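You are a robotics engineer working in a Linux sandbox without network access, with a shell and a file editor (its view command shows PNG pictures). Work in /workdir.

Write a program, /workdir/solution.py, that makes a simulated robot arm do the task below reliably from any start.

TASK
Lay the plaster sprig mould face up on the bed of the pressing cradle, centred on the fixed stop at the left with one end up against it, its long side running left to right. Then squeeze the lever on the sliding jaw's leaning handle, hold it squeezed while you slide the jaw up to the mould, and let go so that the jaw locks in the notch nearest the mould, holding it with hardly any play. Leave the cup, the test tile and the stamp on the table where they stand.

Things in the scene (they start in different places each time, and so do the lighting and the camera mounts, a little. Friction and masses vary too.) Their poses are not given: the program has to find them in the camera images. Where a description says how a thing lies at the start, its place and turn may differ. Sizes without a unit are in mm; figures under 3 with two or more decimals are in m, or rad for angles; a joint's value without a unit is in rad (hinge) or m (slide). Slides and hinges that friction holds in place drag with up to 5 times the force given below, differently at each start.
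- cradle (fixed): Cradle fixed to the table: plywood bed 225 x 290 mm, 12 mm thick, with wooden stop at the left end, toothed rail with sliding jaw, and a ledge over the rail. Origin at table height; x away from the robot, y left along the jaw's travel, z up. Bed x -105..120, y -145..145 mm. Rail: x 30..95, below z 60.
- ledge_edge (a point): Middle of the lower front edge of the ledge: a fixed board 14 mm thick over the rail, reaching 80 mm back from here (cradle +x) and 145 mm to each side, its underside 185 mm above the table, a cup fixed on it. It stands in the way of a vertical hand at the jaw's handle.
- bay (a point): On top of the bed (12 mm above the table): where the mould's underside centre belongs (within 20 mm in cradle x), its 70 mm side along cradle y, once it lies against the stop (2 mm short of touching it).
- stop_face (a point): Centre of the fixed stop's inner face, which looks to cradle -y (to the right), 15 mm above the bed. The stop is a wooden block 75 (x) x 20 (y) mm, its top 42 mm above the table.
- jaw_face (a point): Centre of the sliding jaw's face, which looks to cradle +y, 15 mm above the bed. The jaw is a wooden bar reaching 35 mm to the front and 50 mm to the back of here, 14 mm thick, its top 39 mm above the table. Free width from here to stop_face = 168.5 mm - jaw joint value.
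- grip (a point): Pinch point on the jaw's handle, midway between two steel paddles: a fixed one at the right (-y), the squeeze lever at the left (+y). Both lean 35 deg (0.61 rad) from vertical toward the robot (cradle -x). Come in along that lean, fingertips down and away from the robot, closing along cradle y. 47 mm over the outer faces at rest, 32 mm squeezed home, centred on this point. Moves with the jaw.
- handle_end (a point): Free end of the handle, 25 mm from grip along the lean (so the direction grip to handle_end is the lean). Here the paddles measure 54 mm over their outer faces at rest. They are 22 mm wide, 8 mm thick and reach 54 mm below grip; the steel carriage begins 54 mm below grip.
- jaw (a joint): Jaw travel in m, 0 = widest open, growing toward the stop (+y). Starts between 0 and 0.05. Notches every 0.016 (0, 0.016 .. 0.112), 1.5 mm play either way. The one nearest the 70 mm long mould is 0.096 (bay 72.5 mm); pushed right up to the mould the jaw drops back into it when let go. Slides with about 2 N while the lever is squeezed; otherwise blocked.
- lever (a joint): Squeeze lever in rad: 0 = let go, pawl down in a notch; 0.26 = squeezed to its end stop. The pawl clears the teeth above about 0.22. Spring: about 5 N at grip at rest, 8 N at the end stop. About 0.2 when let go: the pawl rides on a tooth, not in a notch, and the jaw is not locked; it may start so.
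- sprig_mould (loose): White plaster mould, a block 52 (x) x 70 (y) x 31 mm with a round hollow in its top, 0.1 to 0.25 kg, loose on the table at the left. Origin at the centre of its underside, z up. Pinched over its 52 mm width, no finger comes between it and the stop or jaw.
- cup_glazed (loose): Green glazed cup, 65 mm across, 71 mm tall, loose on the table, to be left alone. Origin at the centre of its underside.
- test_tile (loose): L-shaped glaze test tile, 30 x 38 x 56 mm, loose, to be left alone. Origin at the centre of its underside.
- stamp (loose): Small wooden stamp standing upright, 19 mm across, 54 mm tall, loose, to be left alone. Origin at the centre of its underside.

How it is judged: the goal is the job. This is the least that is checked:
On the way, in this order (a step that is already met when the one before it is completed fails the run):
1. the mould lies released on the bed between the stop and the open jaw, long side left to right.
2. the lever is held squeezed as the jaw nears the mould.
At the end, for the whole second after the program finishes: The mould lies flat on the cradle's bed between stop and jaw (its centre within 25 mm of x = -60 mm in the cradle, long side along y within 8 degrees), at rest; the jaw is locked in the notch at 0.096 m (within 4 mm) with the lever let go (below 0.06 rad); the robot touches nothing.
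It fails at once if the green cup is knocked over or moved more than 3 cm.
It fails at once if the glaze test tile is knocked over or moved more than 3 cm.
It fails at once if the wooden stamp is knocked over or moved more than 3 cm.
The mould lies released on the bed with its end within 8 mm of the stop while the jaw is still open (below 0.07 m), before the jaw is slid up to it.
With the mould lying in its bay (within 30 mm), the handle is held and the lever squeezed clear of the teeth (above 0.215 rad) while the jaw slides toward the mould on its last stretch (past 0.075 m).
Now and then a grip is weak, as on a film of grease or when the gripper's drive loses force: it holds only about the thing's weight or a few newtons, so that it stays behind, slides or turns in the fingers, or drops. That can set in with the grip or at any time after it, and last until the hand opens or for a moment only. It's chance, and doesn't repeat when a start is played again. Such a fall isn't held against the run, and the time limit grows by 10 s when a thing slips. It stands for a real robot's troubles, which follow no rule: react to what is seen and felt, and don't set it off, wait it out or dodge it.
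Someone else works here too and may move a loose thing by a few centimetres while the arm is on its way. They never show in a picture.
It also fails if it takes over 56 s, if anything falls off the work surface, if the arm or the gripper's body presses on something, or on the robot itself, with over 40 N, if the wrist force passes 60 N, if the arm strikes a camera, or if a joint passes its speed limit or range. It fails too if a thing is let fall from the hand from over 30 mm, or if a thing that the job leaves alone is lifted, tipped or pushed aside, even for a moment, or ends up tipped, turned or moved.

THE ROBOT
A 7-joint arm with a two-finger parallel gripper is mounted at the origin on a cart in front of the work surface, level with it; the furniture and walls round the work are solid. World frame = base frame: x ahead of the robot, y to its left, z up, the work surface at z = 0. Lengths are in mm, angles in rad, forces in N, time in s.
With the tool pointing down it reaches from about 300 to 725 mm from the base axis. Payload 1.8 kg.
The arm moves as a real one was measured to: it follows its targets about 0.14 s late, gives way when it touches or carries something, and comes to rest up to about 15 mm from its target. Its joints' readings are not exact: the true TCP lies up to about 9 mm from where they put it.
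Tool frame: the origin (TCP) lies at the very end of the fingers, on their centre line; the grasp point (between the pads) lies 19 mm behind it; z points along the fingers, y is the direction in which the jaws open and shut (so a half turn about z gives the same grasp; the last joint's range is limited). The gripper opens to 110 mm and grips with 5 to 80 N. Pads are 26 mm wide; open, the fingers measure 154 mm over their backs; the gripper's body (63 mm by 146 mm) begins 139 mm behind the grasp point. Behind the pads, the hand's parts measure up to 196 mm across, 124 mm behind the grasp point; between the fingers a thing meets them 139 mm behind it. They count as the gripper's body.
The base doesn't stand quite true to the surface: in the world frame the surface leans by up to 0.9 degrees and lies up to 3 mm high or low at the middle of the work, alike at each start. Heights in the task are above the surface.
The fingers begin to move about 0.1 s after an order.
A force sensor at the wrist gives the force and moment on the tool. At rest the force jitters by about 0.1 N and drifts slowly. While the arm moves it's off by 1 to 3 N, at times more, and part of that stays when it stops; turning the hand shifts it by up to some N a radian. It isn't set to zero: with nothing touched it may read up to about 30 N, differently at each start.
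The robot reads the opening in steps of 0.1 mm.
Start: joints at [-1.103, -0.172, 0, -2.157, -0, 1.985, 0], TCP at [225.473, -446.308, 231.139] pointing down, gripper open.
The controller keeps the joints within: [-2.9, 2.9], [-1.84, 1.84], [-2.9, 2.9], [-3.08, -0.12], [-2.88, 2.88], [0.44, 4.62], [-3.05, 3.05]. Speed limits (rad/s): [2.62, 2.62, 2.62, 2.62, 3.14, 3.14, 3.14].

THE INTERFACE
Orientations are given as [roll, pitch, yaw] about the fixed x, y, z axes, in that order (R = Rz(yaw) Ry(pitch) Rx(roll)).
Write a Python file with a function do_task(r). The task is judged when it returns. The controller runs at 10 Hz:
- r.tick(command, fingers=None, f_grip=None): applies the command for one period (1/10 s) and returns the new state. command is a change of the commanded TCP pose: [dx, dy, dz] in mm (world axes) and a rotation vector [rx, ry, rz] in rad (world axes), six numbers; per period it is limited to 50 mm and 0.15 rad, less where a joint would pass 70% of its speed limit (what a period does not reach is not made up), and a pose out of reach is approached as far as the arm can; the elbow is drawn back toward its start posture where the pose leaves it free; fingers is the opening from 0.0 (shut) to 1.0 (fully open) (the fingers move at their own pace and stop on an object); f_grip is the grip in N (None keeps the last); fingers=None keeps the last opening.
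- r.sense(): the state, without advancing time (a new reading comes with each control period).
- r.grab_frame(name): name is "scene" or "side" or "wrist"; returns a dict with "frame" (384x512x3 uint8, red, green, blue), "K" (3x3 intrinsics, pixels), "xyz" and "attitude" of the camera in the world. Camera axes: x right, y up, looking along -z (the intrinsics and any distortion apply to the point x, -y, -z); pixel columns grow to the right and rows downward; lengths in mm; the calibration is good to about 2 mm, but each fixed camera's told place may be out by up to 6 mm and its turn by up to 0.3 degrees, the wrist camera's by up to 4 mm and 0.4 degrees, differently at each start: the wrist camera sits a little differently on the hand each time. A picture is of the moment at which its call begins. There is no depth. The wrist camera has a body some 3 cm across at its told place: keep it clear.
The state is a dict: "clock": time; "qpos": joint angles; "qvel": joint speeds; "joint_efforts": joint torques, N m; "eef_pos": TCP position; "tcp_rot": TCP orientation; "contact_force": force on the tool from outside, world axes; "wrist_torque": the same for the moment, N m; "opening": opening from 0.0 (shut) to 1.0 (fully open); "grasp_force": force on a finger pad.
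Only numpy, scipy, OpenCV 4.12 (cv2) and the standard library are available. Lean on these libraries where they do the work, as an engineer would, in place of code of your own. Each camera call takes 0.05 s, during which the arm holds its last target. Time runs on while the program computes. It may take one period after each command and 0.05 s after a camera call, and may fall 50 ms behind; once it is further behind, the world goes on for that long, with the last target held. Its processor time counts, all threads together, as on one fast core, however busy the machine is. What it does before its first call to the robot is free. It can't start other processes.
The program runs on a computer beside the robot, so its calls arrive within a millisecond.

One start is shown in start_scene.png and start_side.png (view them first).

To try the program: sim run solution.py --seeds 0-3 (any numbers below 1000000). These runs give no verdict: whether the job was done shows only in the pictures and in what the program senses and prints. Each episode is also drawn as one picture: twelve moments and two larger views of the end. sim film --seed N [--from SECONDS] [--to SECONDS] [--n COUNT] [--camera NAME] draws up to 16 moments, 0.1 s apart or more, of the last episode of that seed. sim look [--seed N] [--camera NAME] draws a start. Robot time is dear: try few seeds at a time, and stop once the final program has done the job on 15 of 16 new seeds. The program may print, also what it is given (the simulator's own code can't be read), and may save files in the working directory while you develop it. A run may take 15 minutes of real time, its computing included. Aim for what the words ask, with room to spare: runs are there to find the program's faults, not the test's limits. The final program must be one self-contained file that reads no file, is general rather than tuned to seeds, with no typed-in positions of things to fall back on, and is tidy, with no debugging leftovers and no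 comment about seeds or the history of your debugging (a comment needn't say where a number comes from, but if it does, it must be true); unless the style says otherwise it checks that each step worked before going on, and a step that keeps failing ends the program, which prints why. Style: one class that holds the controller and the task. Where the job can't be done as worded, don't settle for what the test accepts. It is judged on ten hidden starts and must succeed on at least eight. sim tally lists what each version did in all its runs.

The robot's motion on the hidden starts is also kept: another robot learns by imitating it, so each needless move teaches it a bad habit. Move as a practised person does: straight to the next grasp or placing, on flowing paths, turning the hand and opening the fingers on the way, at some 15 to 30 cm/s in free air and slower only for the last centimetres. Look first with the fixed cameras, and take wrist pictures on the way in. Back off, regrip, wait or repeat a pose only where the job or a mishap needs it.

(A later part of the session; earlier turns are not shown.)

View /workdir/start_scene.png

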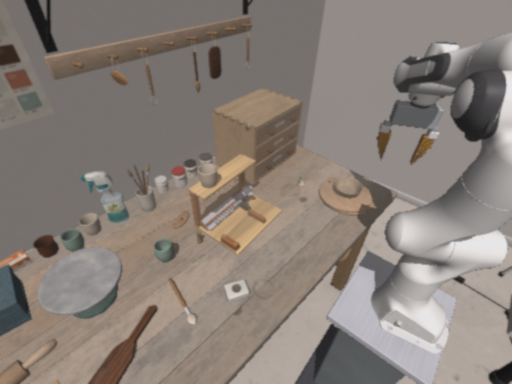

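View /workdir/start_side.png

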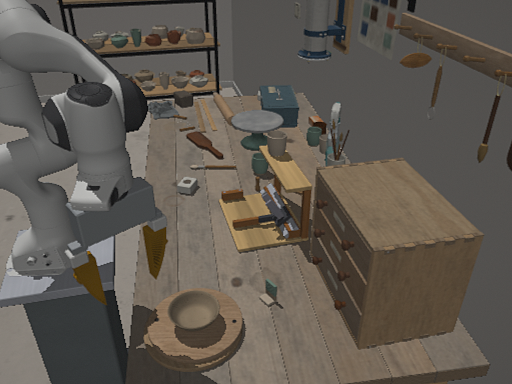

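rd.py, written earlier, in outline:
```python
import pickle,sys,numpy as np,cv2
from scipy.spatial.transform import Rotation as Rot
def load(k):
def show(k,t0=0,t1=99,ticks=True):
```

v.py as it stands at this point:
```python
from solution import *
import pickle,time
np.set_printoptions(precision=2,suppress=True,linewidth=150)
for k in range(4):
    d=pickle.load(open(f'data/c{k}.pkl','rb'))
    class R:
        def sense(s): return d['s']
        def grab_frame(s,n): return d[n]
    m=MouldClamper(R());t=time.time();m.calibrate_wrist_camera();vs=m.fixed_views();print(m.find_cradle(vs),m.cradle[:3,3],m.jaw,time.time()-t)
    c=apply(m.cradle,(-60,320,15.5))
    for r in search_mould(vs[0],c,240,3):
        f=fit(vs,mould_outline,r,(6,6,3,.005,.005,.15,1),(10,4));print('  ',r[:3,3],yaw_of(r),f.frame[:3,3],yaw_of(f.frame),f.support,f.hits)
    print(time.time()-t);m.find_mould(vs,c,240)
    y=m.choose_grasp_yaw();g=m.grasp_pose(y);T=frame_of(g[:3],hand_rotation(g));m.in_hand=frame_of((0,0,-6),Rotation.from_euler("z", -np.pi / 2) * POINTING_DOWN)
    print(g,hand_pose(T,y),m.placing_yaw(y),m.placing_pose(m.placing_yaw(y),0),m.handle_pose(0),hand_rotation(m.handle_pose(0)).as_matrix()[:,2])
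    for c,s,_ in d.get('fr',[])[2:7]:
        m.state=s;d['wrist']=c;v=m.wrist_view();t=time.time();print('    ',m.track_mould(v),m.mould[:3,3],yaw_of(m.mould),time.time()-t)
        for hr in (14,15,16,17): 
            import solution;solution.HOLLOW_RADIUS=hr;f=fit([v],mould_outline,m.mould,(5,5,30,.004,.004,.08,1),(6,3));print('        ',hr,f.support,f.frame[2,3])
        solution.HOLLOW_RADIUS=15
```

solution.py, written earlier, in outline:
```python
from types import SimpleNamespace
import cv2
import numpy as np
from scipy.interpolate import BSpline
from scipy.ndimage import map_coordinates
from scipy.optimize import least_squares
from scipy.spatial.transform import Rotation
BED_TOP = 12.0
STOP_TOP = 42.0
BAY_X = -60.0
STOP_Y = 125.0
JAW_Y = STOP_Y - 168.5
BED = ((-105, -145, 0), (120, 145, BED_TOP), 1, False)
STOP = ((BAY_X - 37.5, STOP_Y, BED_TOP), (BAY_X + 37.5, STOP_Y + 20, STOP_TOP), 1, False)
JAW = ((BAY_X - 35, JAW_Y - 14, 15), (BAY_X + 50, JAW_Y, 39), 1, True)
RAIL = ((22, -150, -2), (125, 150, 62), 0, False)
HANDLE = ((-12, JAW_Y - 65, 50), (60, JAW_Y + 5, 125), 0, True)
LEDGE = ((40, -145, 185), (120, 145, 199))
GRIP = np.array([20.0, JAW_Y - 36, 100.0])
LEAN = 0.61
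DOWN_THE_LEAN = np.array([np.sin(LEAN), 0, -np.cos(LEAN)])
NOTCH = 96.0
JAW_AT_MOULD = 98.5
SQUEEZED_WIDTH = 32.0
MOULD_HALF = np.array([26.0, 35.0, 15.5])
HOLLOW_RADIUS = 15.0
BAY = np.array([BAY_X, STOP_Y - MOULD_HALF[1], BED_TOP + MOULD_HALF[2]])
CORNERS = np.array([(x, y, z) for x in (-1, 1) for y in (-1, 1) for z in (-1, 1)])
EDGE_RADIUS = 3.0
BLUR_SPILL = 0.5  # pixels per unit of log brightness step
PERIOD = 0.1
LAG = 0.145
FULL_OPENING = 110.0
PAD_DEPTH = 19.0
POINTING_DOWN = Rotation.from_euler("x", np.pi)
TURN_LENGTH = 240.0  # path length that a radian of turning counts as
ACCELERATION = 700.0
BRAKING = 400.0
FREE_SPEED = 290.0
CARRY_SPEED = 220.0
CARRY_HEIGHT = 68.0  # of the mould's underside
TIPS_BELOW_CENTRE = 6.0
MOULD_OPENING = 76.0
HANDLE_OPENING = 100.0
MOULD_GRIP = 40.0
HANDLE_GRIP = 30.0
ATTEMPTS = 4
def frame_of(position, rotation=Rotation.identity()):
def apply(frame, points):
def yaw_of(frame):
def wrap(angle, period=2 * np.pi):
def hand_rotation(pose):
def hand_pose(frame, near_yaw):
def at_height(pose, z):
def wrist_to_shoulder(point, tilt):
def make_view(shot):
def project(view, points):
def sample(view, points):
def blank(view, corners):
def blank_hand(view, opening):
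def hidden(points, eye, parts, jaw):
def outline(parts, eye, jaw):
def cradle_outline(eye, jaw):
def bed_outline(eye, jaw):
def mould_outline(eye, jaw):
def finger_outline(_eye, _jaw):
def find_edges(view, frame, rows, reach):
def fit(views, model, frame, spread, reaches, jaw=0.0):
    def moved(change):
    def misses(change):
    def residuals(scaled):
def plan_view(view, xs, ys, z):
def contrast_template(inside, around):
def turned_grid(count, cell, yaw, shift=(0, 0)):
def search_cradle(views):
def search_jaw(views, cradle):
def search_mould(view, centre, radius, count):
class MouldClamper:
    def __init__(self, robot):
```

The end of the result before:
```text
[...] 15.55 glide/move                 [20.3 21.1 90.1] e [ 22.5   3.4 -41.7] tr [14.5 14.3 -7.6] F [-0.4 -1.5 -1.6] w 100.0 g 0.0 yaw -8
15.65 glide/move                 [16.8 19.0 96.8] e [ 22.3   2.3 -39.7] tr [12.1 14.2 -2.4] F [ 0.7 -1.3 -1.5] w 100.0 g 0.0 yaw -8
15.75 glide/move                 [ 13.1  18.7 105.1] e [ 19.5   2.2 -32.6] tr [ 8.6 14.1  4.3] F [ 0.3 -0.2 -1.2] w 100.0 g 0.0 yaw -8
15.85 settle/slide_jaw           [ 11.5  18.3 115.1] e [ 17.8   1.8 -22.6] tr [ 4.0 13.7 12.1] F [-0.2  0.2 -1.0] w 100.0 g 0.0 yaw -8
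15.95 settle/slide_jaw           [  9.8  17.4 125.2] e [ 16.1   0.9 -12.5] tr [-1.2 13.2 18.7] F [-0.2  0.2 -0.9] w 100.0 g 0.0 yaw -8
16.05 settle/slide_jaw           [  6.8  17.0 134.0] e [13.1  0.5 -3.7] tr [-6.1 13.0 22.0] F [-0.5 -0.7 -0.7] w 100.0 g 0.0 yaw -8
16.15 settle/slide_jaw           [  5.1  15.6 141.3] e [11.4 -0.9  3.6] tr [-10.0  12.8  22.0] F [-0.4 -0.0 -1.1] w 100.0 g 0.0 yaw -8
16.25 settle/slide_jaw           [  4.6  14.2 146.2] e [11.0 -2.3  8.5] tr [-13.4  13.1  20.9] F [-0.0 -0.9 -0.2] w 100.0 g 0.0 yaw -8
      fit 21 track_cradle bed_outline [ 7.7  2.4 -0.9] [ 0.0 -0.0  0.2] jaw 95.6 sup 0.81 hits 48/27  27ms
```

View /workdir/pics/film_7_0.png

View /workdir/z0.png

```bash
cd /workdir; cat > v.py <<'E'
from rd import *
np.set_printoptions(precision=2)
import solution as S
L=load(0)
for t in L['ticks'][98:]:
    print('%.2f'%t['clock'],t['qpos'],t['qvel'],(Rot.from_euler('xyz',t['tcp_rot'])*S.hand_rotation(t['ref']).inv()).as_rotvec()*57.3,t['trim'][3:]*57.3)
E
python3 v.py
```

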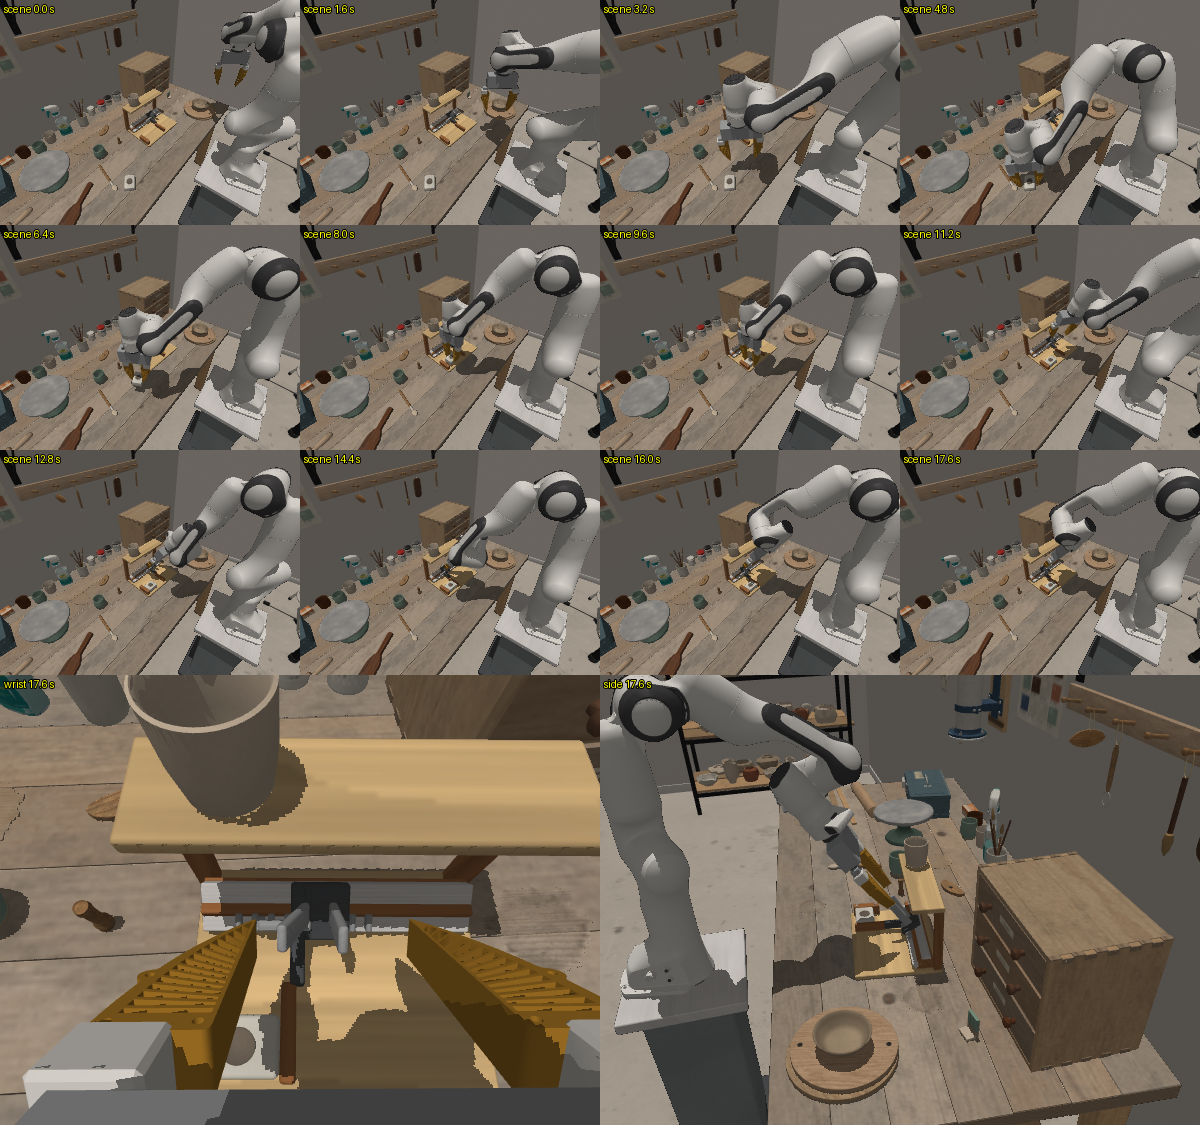

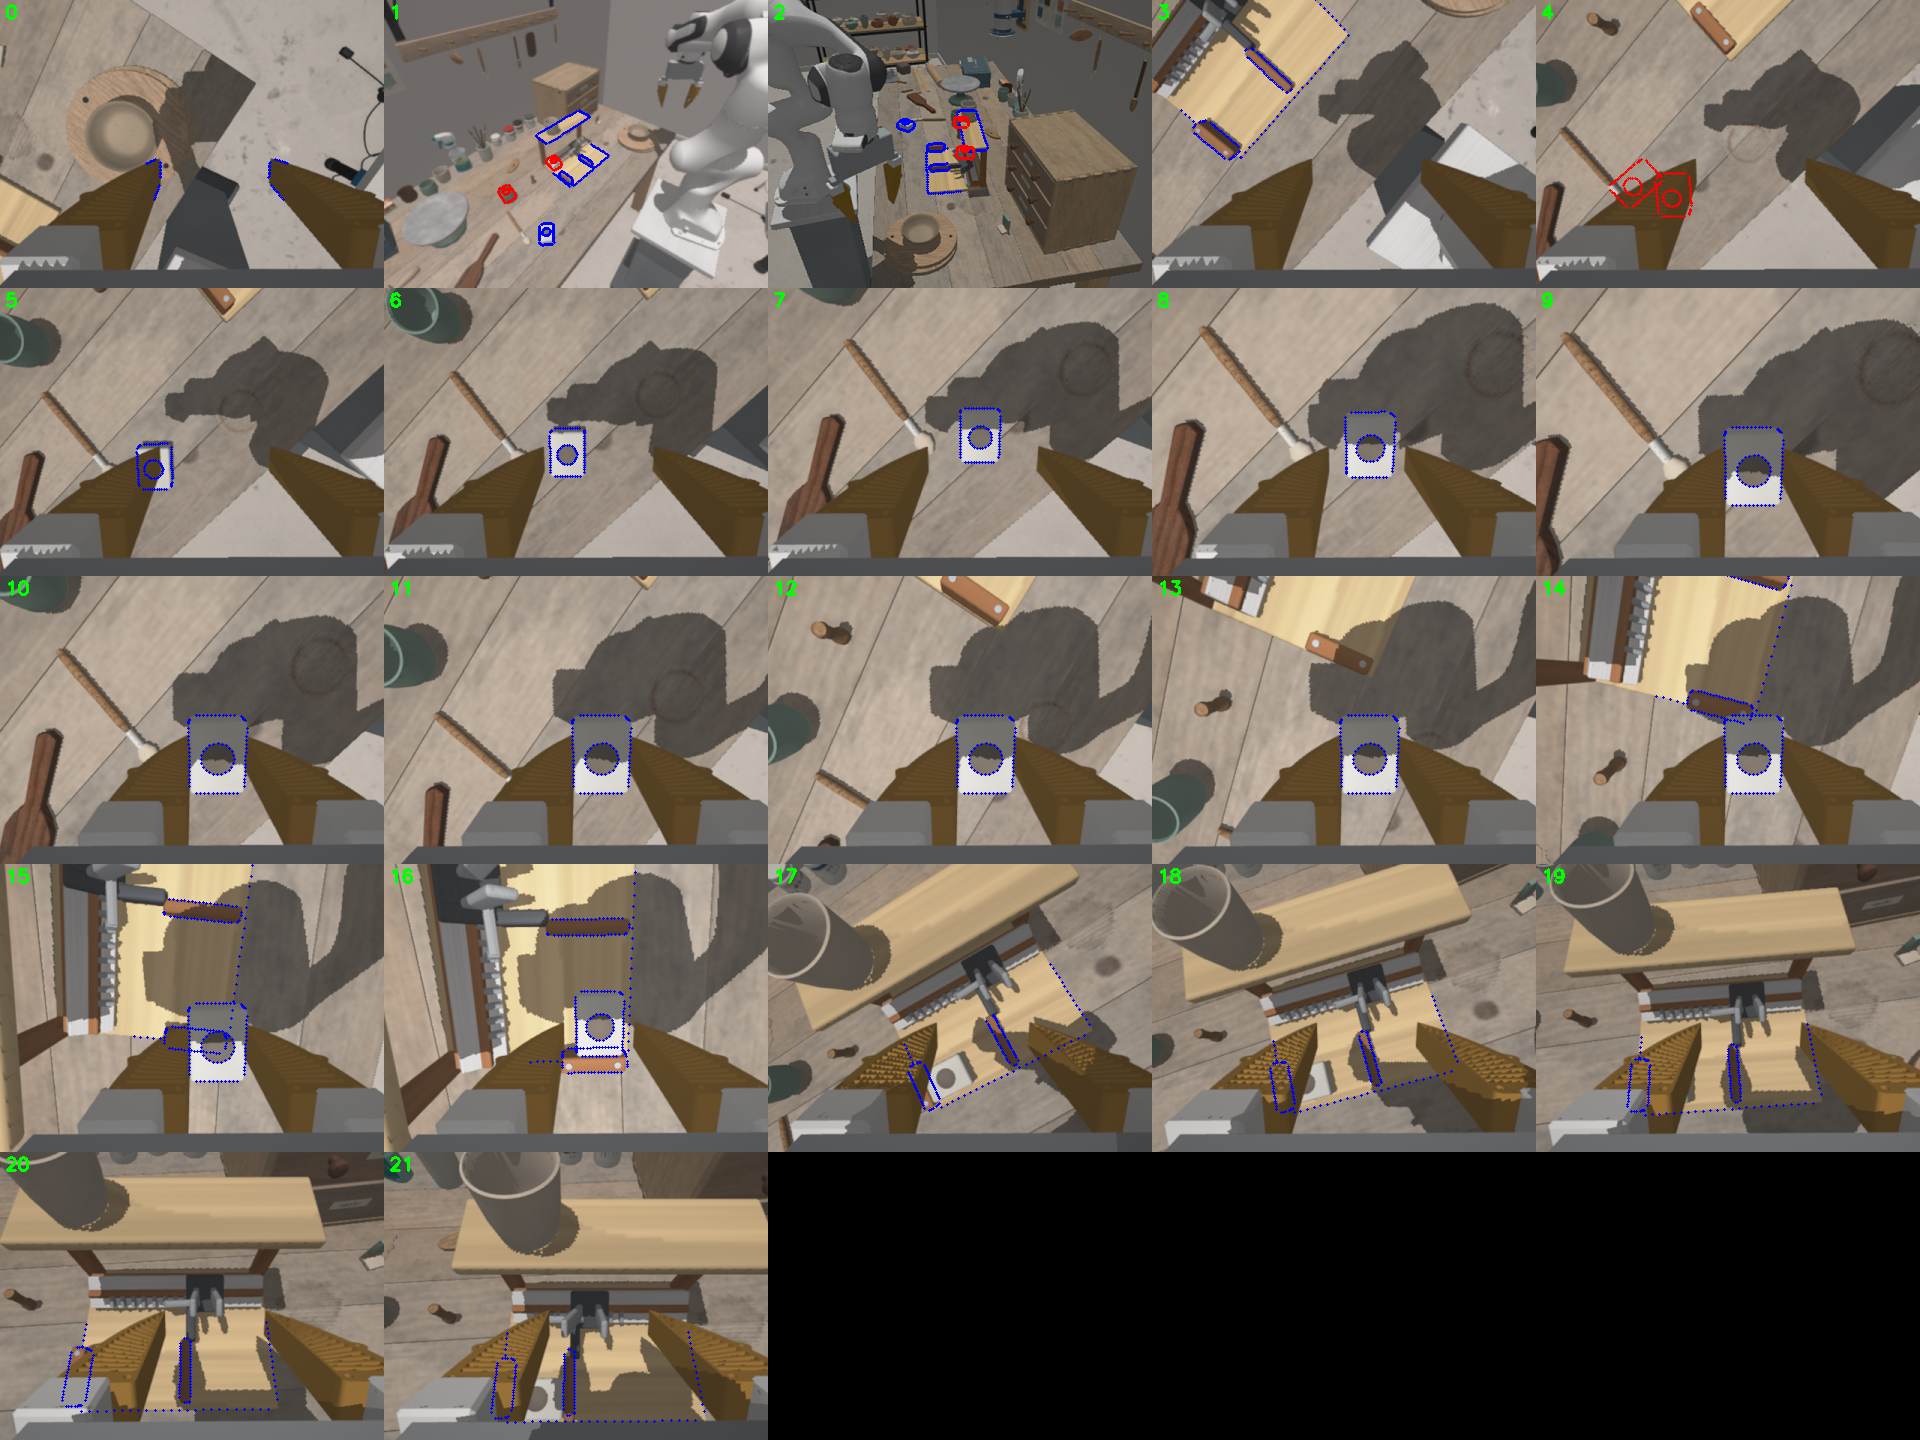

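```text
10.75 [ 0.15 -0.32 -0.12 -2.60 -0.16  2.56  1.14] [-0.03 -0.33 -0.18 -0.46 -0.36  0.54 -1.00] [ 3.69  3.54 -9.66] [ 0.03 -0.45 -0.36]
10.85 [ 0.15 -0.35 -0.14 -2.64 -0.19  2.61  1.04] [-0.05 -0.31 -0.19 -0.45 -0.39  0.56 -0.99] [ 3.96  3.41 -9.39] [-0.01 -0.51 -0.24]
10.95 [ 0.14 -0.38 -0.16 -2.69 -0.23  2.67  0.94] [-0.08 -0.26 -0.20 -0.43 -0.42  0.59 -0.97] [ 4.24  3.26 -9.10] [-0.04 -0.56 -0.13]
11.05 [ 0.13 -0.41 -0.18 -2.73 -0.28  2.73  0.84] [-0.12 -0.22 -0.20 -0.41 -0.47  0.63 -0.95] [ 4.53  3.10 -8.82] [-0.07 -0.60 -0.03]
11.20 [ 0.11 -0.43 -0.20 -2.78 -0.34  2.81  0.72] [-0.13 -0.11 -0.15 -0.30 -0.42  0.51 -0.72] [ 4.23  2.58 -7.31] [-0.09 -0.63  0.06]
11.30 [ 0.10 -0.44 -0.22 -2.81 -0.39  2.87  0.65] [-0.19 -0.03 -0.17 -0.29 -0.57  0.70 -0.78] [ 4.84  2.63 -7.61] [-0.20 -0.71  0.27]
11.45 [ 0.07 -0.44 -0.24 -2.85 -0.46  2.96  0.55] [-0.26  0.00 -0.10 -0.26 -0.56  0.63 -0.59] [ 4.44  1.95 -6.31] [-0.24 -0.73  0.36]
11.55 [ 0.03 -0.43 -0.24 -2.88 -0.52  3.04  0.50] [-0.50  0.21  0.08 -0.20 -0.62  0.86 -0.31] [ 2.93  0.45 -3.89] [-0.36 -0.76  0.52]
11.70 [-0.06 -0.37 -0.20 -2.89 -0.58  3.15  0.48] [-0.78  0.56  0.61  0.02 -0.25  0.68  0.00] [ 0.75 -1.23 -1.34] [-0.44 -0.69  0.63]
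11.80 [-0.16 -0.31 -0.11 -2.88 -0.60  3.22  0.48] [-1.29  0.68  1.28  0.13 -0.01  0.59 -0.00] [-0.22 -1.30 -0.59] [-0.53 -0.54  0.79]
11.95 [-0.35 -0.21  0.09 -2.85 -0.59  3.28  0.48] [-1.20  0.53  1.30  0.20  0.27  0.28 -0.13] [-1.05 -0.36  0.19] [-0.50 -0.36  0.87]
12.05 [-0.48 -0.17  0.24 -2.83 -0.53  3.30  0.44] [-1.39  0.42  1.62  0.17  0.97  0.21 -0.70] [-1.10  0.13  0.20] [-0.34 -0.31  0.84]
12.15 [-0.62 -0.13  0.41 -2.82 -0.40  3.32  0.34] [-1.35  0.36  1.75  0.13  1.68  0.18 -1.28] [-1.19  0.33  0.09] [-0.14 -0.33  0.81]
12.25 [-0.74 -0.09  0.57 -2.81 -0.22  3.34  0.20] [-0.91  0.34  1.32  0.13  1.69  0.14 -1.37] [-1.28  0.37  0.05] [ 0.12 -0.40  0.79]
12.35 [-0.80 -0.06  0.66 -2.79 -0.07  3.35  0.08] [-0.29  0.30  0.61  0.14  1.27  0.10 -1.05] [-1.12  0.32  0.16] [ 0.45 -0.50  0.78]
12.45 [-0.81 -0.03  0.70 -2.78  0.04  3.36 -0.01] [ 0.00  0.25  0.19  0.14  0.83  0.07 -0.72] [-0.80  0.20  0.27] [ 0.79 -0.60  0.73]
12.55 [-0.80 -0.01  0.71 -2.76  0.10  3.37 -0.07] [ 0.11  0.21 -0.04  0.13  0.48  0.05 -0.44] [-0.48  0.06  0.26] [ 1.03 -0.66  0.65]
12.65 [-0.79  0.01  0.69 -2.75  0.13  3.37 -0.10] [ 0.23  0.17 -0.19  0.10  0.23  0.04 -0.20] [-0.10 -0.04  0.23] [ 1.17 -0.67  0.57]
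12.75 [-0.76  0.02  0.67 -2.74  0.15  3.38 -0.11] [ 0.28  0.12 -0.26  0.06  0.11  0.03 -0.08] [ 0.25 -0.06  0.22] [ 1.20 -0.66  0.50]
12.85 [-0.73  0.03  0.64 -2.74  0.16  3.38 -0.12] [ 0.29  0.06 -0.26  0.02  0.07  0.03 -0.03] [ 0.50 -0.04  0.19] [ 1.13 -0.64  0.43]
12.95 [-0.70  0.04  0.62 -2.74  0.16  3.38 -0.12] [ 0.26  0.02 -0.24  0.00 -0.00  0.01  0.00] [0.59 0.00 0.20] [ 1.13 -0.64  0.43]
13.05 [-0.68  0.04  0.60 -2.74  0.16  3.38 -0.12] [ 0.18  0.00 -0.27 -0.00  0.05  0.01 -0.01] [0.57 0.02 0.20] [ 1.13 -0.64  0.43]
13.15 [-0.66  0.04  0.58 -2.74  0.16  3.38 -0.12] [ 0.20 -0.00 -0.19 -0.00  0.00  0.01 -0.00] [0.53 0.00 0.09] [ 1.13 -0.64  0.43]
13.25 [-0.64  0.04  0.56 -2.74  0.16  3.38 -0.12] [ 0.18 -0.00 -0.18 -0.00 -0.00  0.01 -0.00] [ 0.49 -0.01  0.10] [ 1.13 -0.64  0.43]
13.35 [-0.62  0.04  0.54 -2.74  0.17  3.38 -0.12] [ 0.29 -0.00 -0.25 -0.00  0.15  0.01 -0.04] [ 0.48 -0.03  0.06] [ 1.13 -0.64  0.43]
13.45 [-0.57  0.04  0.51 -2.74  0.22  3.39 -0.16] [ 0.68  0.00 -0.35  0.03  1.12  0.05 -0.74] [ 0.43 -0.14 -0.40] [ 1.03 -0.64  0.42]
13.55 [-0.49  0.04  0.46 -2.73  0.37  3.39 -0.26] [ 1.05  0.06 -0.51  0.16  1.78  0.01 -1.27] [ 0.11 -0.10 -0.96] [ 0.96 -0.61  0.48]
13.65 [-0.37  0.04  0.41 -2.71  0.55  3.39 -0.39] [ 1.20  0.07 -0.57  0.23  1.69  0.00 -1.18] [-0.14  0.01 -1.07] [ 0.95 -0.60  0.63]
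13.75 [-0.25  0.05  0.35 -2.69  0.70  3.39 -0.49] [ 1.12  0.09 -0.55  0.22  1.29  0.04 -0.83] [-0.08  0.02 -0.80] [ 0.97 -0.60  0.82]
13.85 [-0.15  0.06  0.30 -2.67  0.81  3.40 -0.56] [ 0.87  0.08 -0.47  0.16  0.76  0.04 -0.47] [ 0.05 -0.06 -0.42] [ 0.99 -0.60  0.98]
13.95 [-0.08  0.07  0.26 -2.65  0.87  3.40 -0.59] [ 0.67  0.06 -0.43  0.13  0.56  0.03 -0.35] [ 0.13 -0.14 -0.19] [ 0.98 -0.59  1.09]
14.05 [-0.01  0.07  0.22 -2.64  0.92  3.40 -0.63] [ 0.54  0.04 -0.40  0.10  0.42  0.00 -0.29] [ 0.12 -0.14 -0.13] [ 0.98 -0.59  1.09]
14.15 [ 0.03  0.08  0.18 -2.63  0.95  3.40 -0.65] [ 0.43  0.02 -0.34  0.06  0.26  0.00 -0.18] [ 0.08 -0.13 -0.13] [ 0.98 -0.59  1.09]
14.25 [ 0.07  0.08  0.15 -2.63  0.98  3.40 -0.67] [ 0.38  0.02 -0.31  0.05  0.22  0.00 -0.15] [ 0.02 -0.11 -0.17] [ 0.98 -0.59  1.09]
14.35 [ 0.11  0.08  0.12 -2.62  1.00  3.40 -0.68] [ 0.37  0.02 -0.30  0.05  0.22 -0.00 -0.15] [-0.03 -0.10 -0.21] [ 0.98 -0.59  1.09]
14.45 [ 0.15  0.08  0.09 -2.62  1.02  3.40 -0.70] [ 0.37  0.03 -0.29  0.06  0.22  0.00 -0.15] [-0.06 -0.09 -0.24] [ 0.98 -0.59  1.09]
14.55 [ 0.18  0.09  0.06 -2.61  1.05  3.40 -0.71] [ 0.36  0.03 -0.30  0.06  0.23  0.02 -0.17] [-0.14 -0.10 -0.32] [ 0.98 -0.59  1.09]
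14.65 [ 0.22  0.09  0.03 -2.61  1.07  3.40 -0.73] [ 0.34  0.03 -0.30  0.06  0.23  0.00 -0.17] [-0.26 -0.08 -0.45] [ 0.98 -0.59  1.09]
14.75 [ 0.25  0.09 -0.00 -2.60  1.09  3.40 -0.74] [ 0.28  0.02 -0.26  0.02  0.09 -0.00 -0.06] [-0.37 -0.06 -0.53] [ 0.98 -0.59  1.09]
14.85 [ 0.28  0.09 -0.02 -2.60  1.09  3.40 -0.74] [ 0.23  0.04 -0.19  0.01  0.01  0.04 -0.00] [-0.44 -0.05 -0.26] [ 0.98 -0.59  1.09]
14.95 [ 0.30  0.09 -0.04 -2.60  1.09  3.40 -0.74] [ 0.19  0.02 -0.16  0.00  0.01  0.01 -0.00] [-0.51 -0.06  0.09] [ 0.98 -0.59  1.09]
15.05 [ 0.32  0.10 -0.05 -2.60  1.09  3.40 -0.74] [ 0.17  0.01 -0.15 -0.00 -0.00 -0.00 -0.00] [-0.52 -0.04  0.41] [ 0.98 -0.59  1.09]
15.15 [ 0.34  0.10 -0.06 -2.60  1.09  3.40 -0.74] [ 0.24  0.00 -0.13  0.03 -0.00 -0.00  0.00] [-0.01 -0.04  0.51] [ 0.98 -0.59  1.09]
15.25 [ 0.37  0.10 -0.08 -2.59  1.12  3.40 -0.76] [ 0.46  0.00 -0.32  0.13  0.91  0.00 -0.69] [-0.03 -0.11  0.62] [ 0.97 -0.58  0.99]
15.35 [ 0.42  0.10 -0.12 -2.57  1.27  3.40 -0.89] [ 0.47 -0.00 -0.34  0.33  1.93  0.00 -1.81] [-0.54  0.21  0.13] [ 0.95 -0.57  0.91]
15.45 [ 0.45  0.09 -0.15 -2.53  1.47  3.40 -1.10] [ 0.15 -0.04 -0.15  0.44  2.08 -0.00 -2.14] [-1.14  0.53 -0.15] [ 1.00 -0.60  0.91]
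15.55 [ 0.46  0.09 -0.16 -2.48  1.68  3.40 -1.31] [-0.02 -0.10 -0.07  0.46  2.05  0.04 -2.19] [-1.39  0.64 -0.27] [ 1.15 -0.68  0.96]
15.65 [ 0.45  0.07 -0.16 -2.44  1.88  3.41 -1.53] [-0.22 -0.16  0.07  0.42  1.99  0.09 -2.18] [-1.37  0.64 -0.28] [ 1.38 -0.80  1.02]
15.75 [ 0.41  0.05 -0.14 -2.40  2.07  3.41 -1.74] [-0.37 -0.22  0.16  0.33  1.61  0.08 -1.86] [-1.08  0.57 -0.16] [ 1.66 -0.94  1.10]
15.85 [ 0.38  0.03 -0.13 -2.37  2.20  3.42 -1.90] [-0.27 -0.25  0.06  0.20  1.15  0.07 -1.37] [-0.66  0.19  0.01] [ 1.94 -1.09  1.14]
15.95 [ 0.36  0.01 -0.13 -2.36  2.30  3.43 -2.02] [-0.12 -0.25 -0.02  0.09  0.78  0.11 -0.94] [-0.37 -0.25  0.11] [ 2.13 -1.14  1.14]
16.05 [ 0.36 -0.02 -0.14 -2.36  2.36  3.44 -2.09] [ 0.00 -0.24 -0.07 -0.00  0.42  0.10 -0.50] [-0.20 -0.56  0.17] [ 2.24 -1.07  1.11]
16.15 [ 0.36 -0.04 -0.14 -2.36  2.39  3.45 -2.12] [ 0.07 -0.16 -0.12 -0.00  0.13  0.09 -0.16] [-0.12 -0.89  0.04] [ 2.30 -0.90  1.06]
16.25 [ 0.37 -0.05 -0.16 -2.36  2.39  3.46 -2.13] [ 0.19 -0.08 -0.19 -0.02  0.00  0.06 -0.00] [-0.12 -1.13 -0.16] [ 2.34 -0.64  1.05]
```

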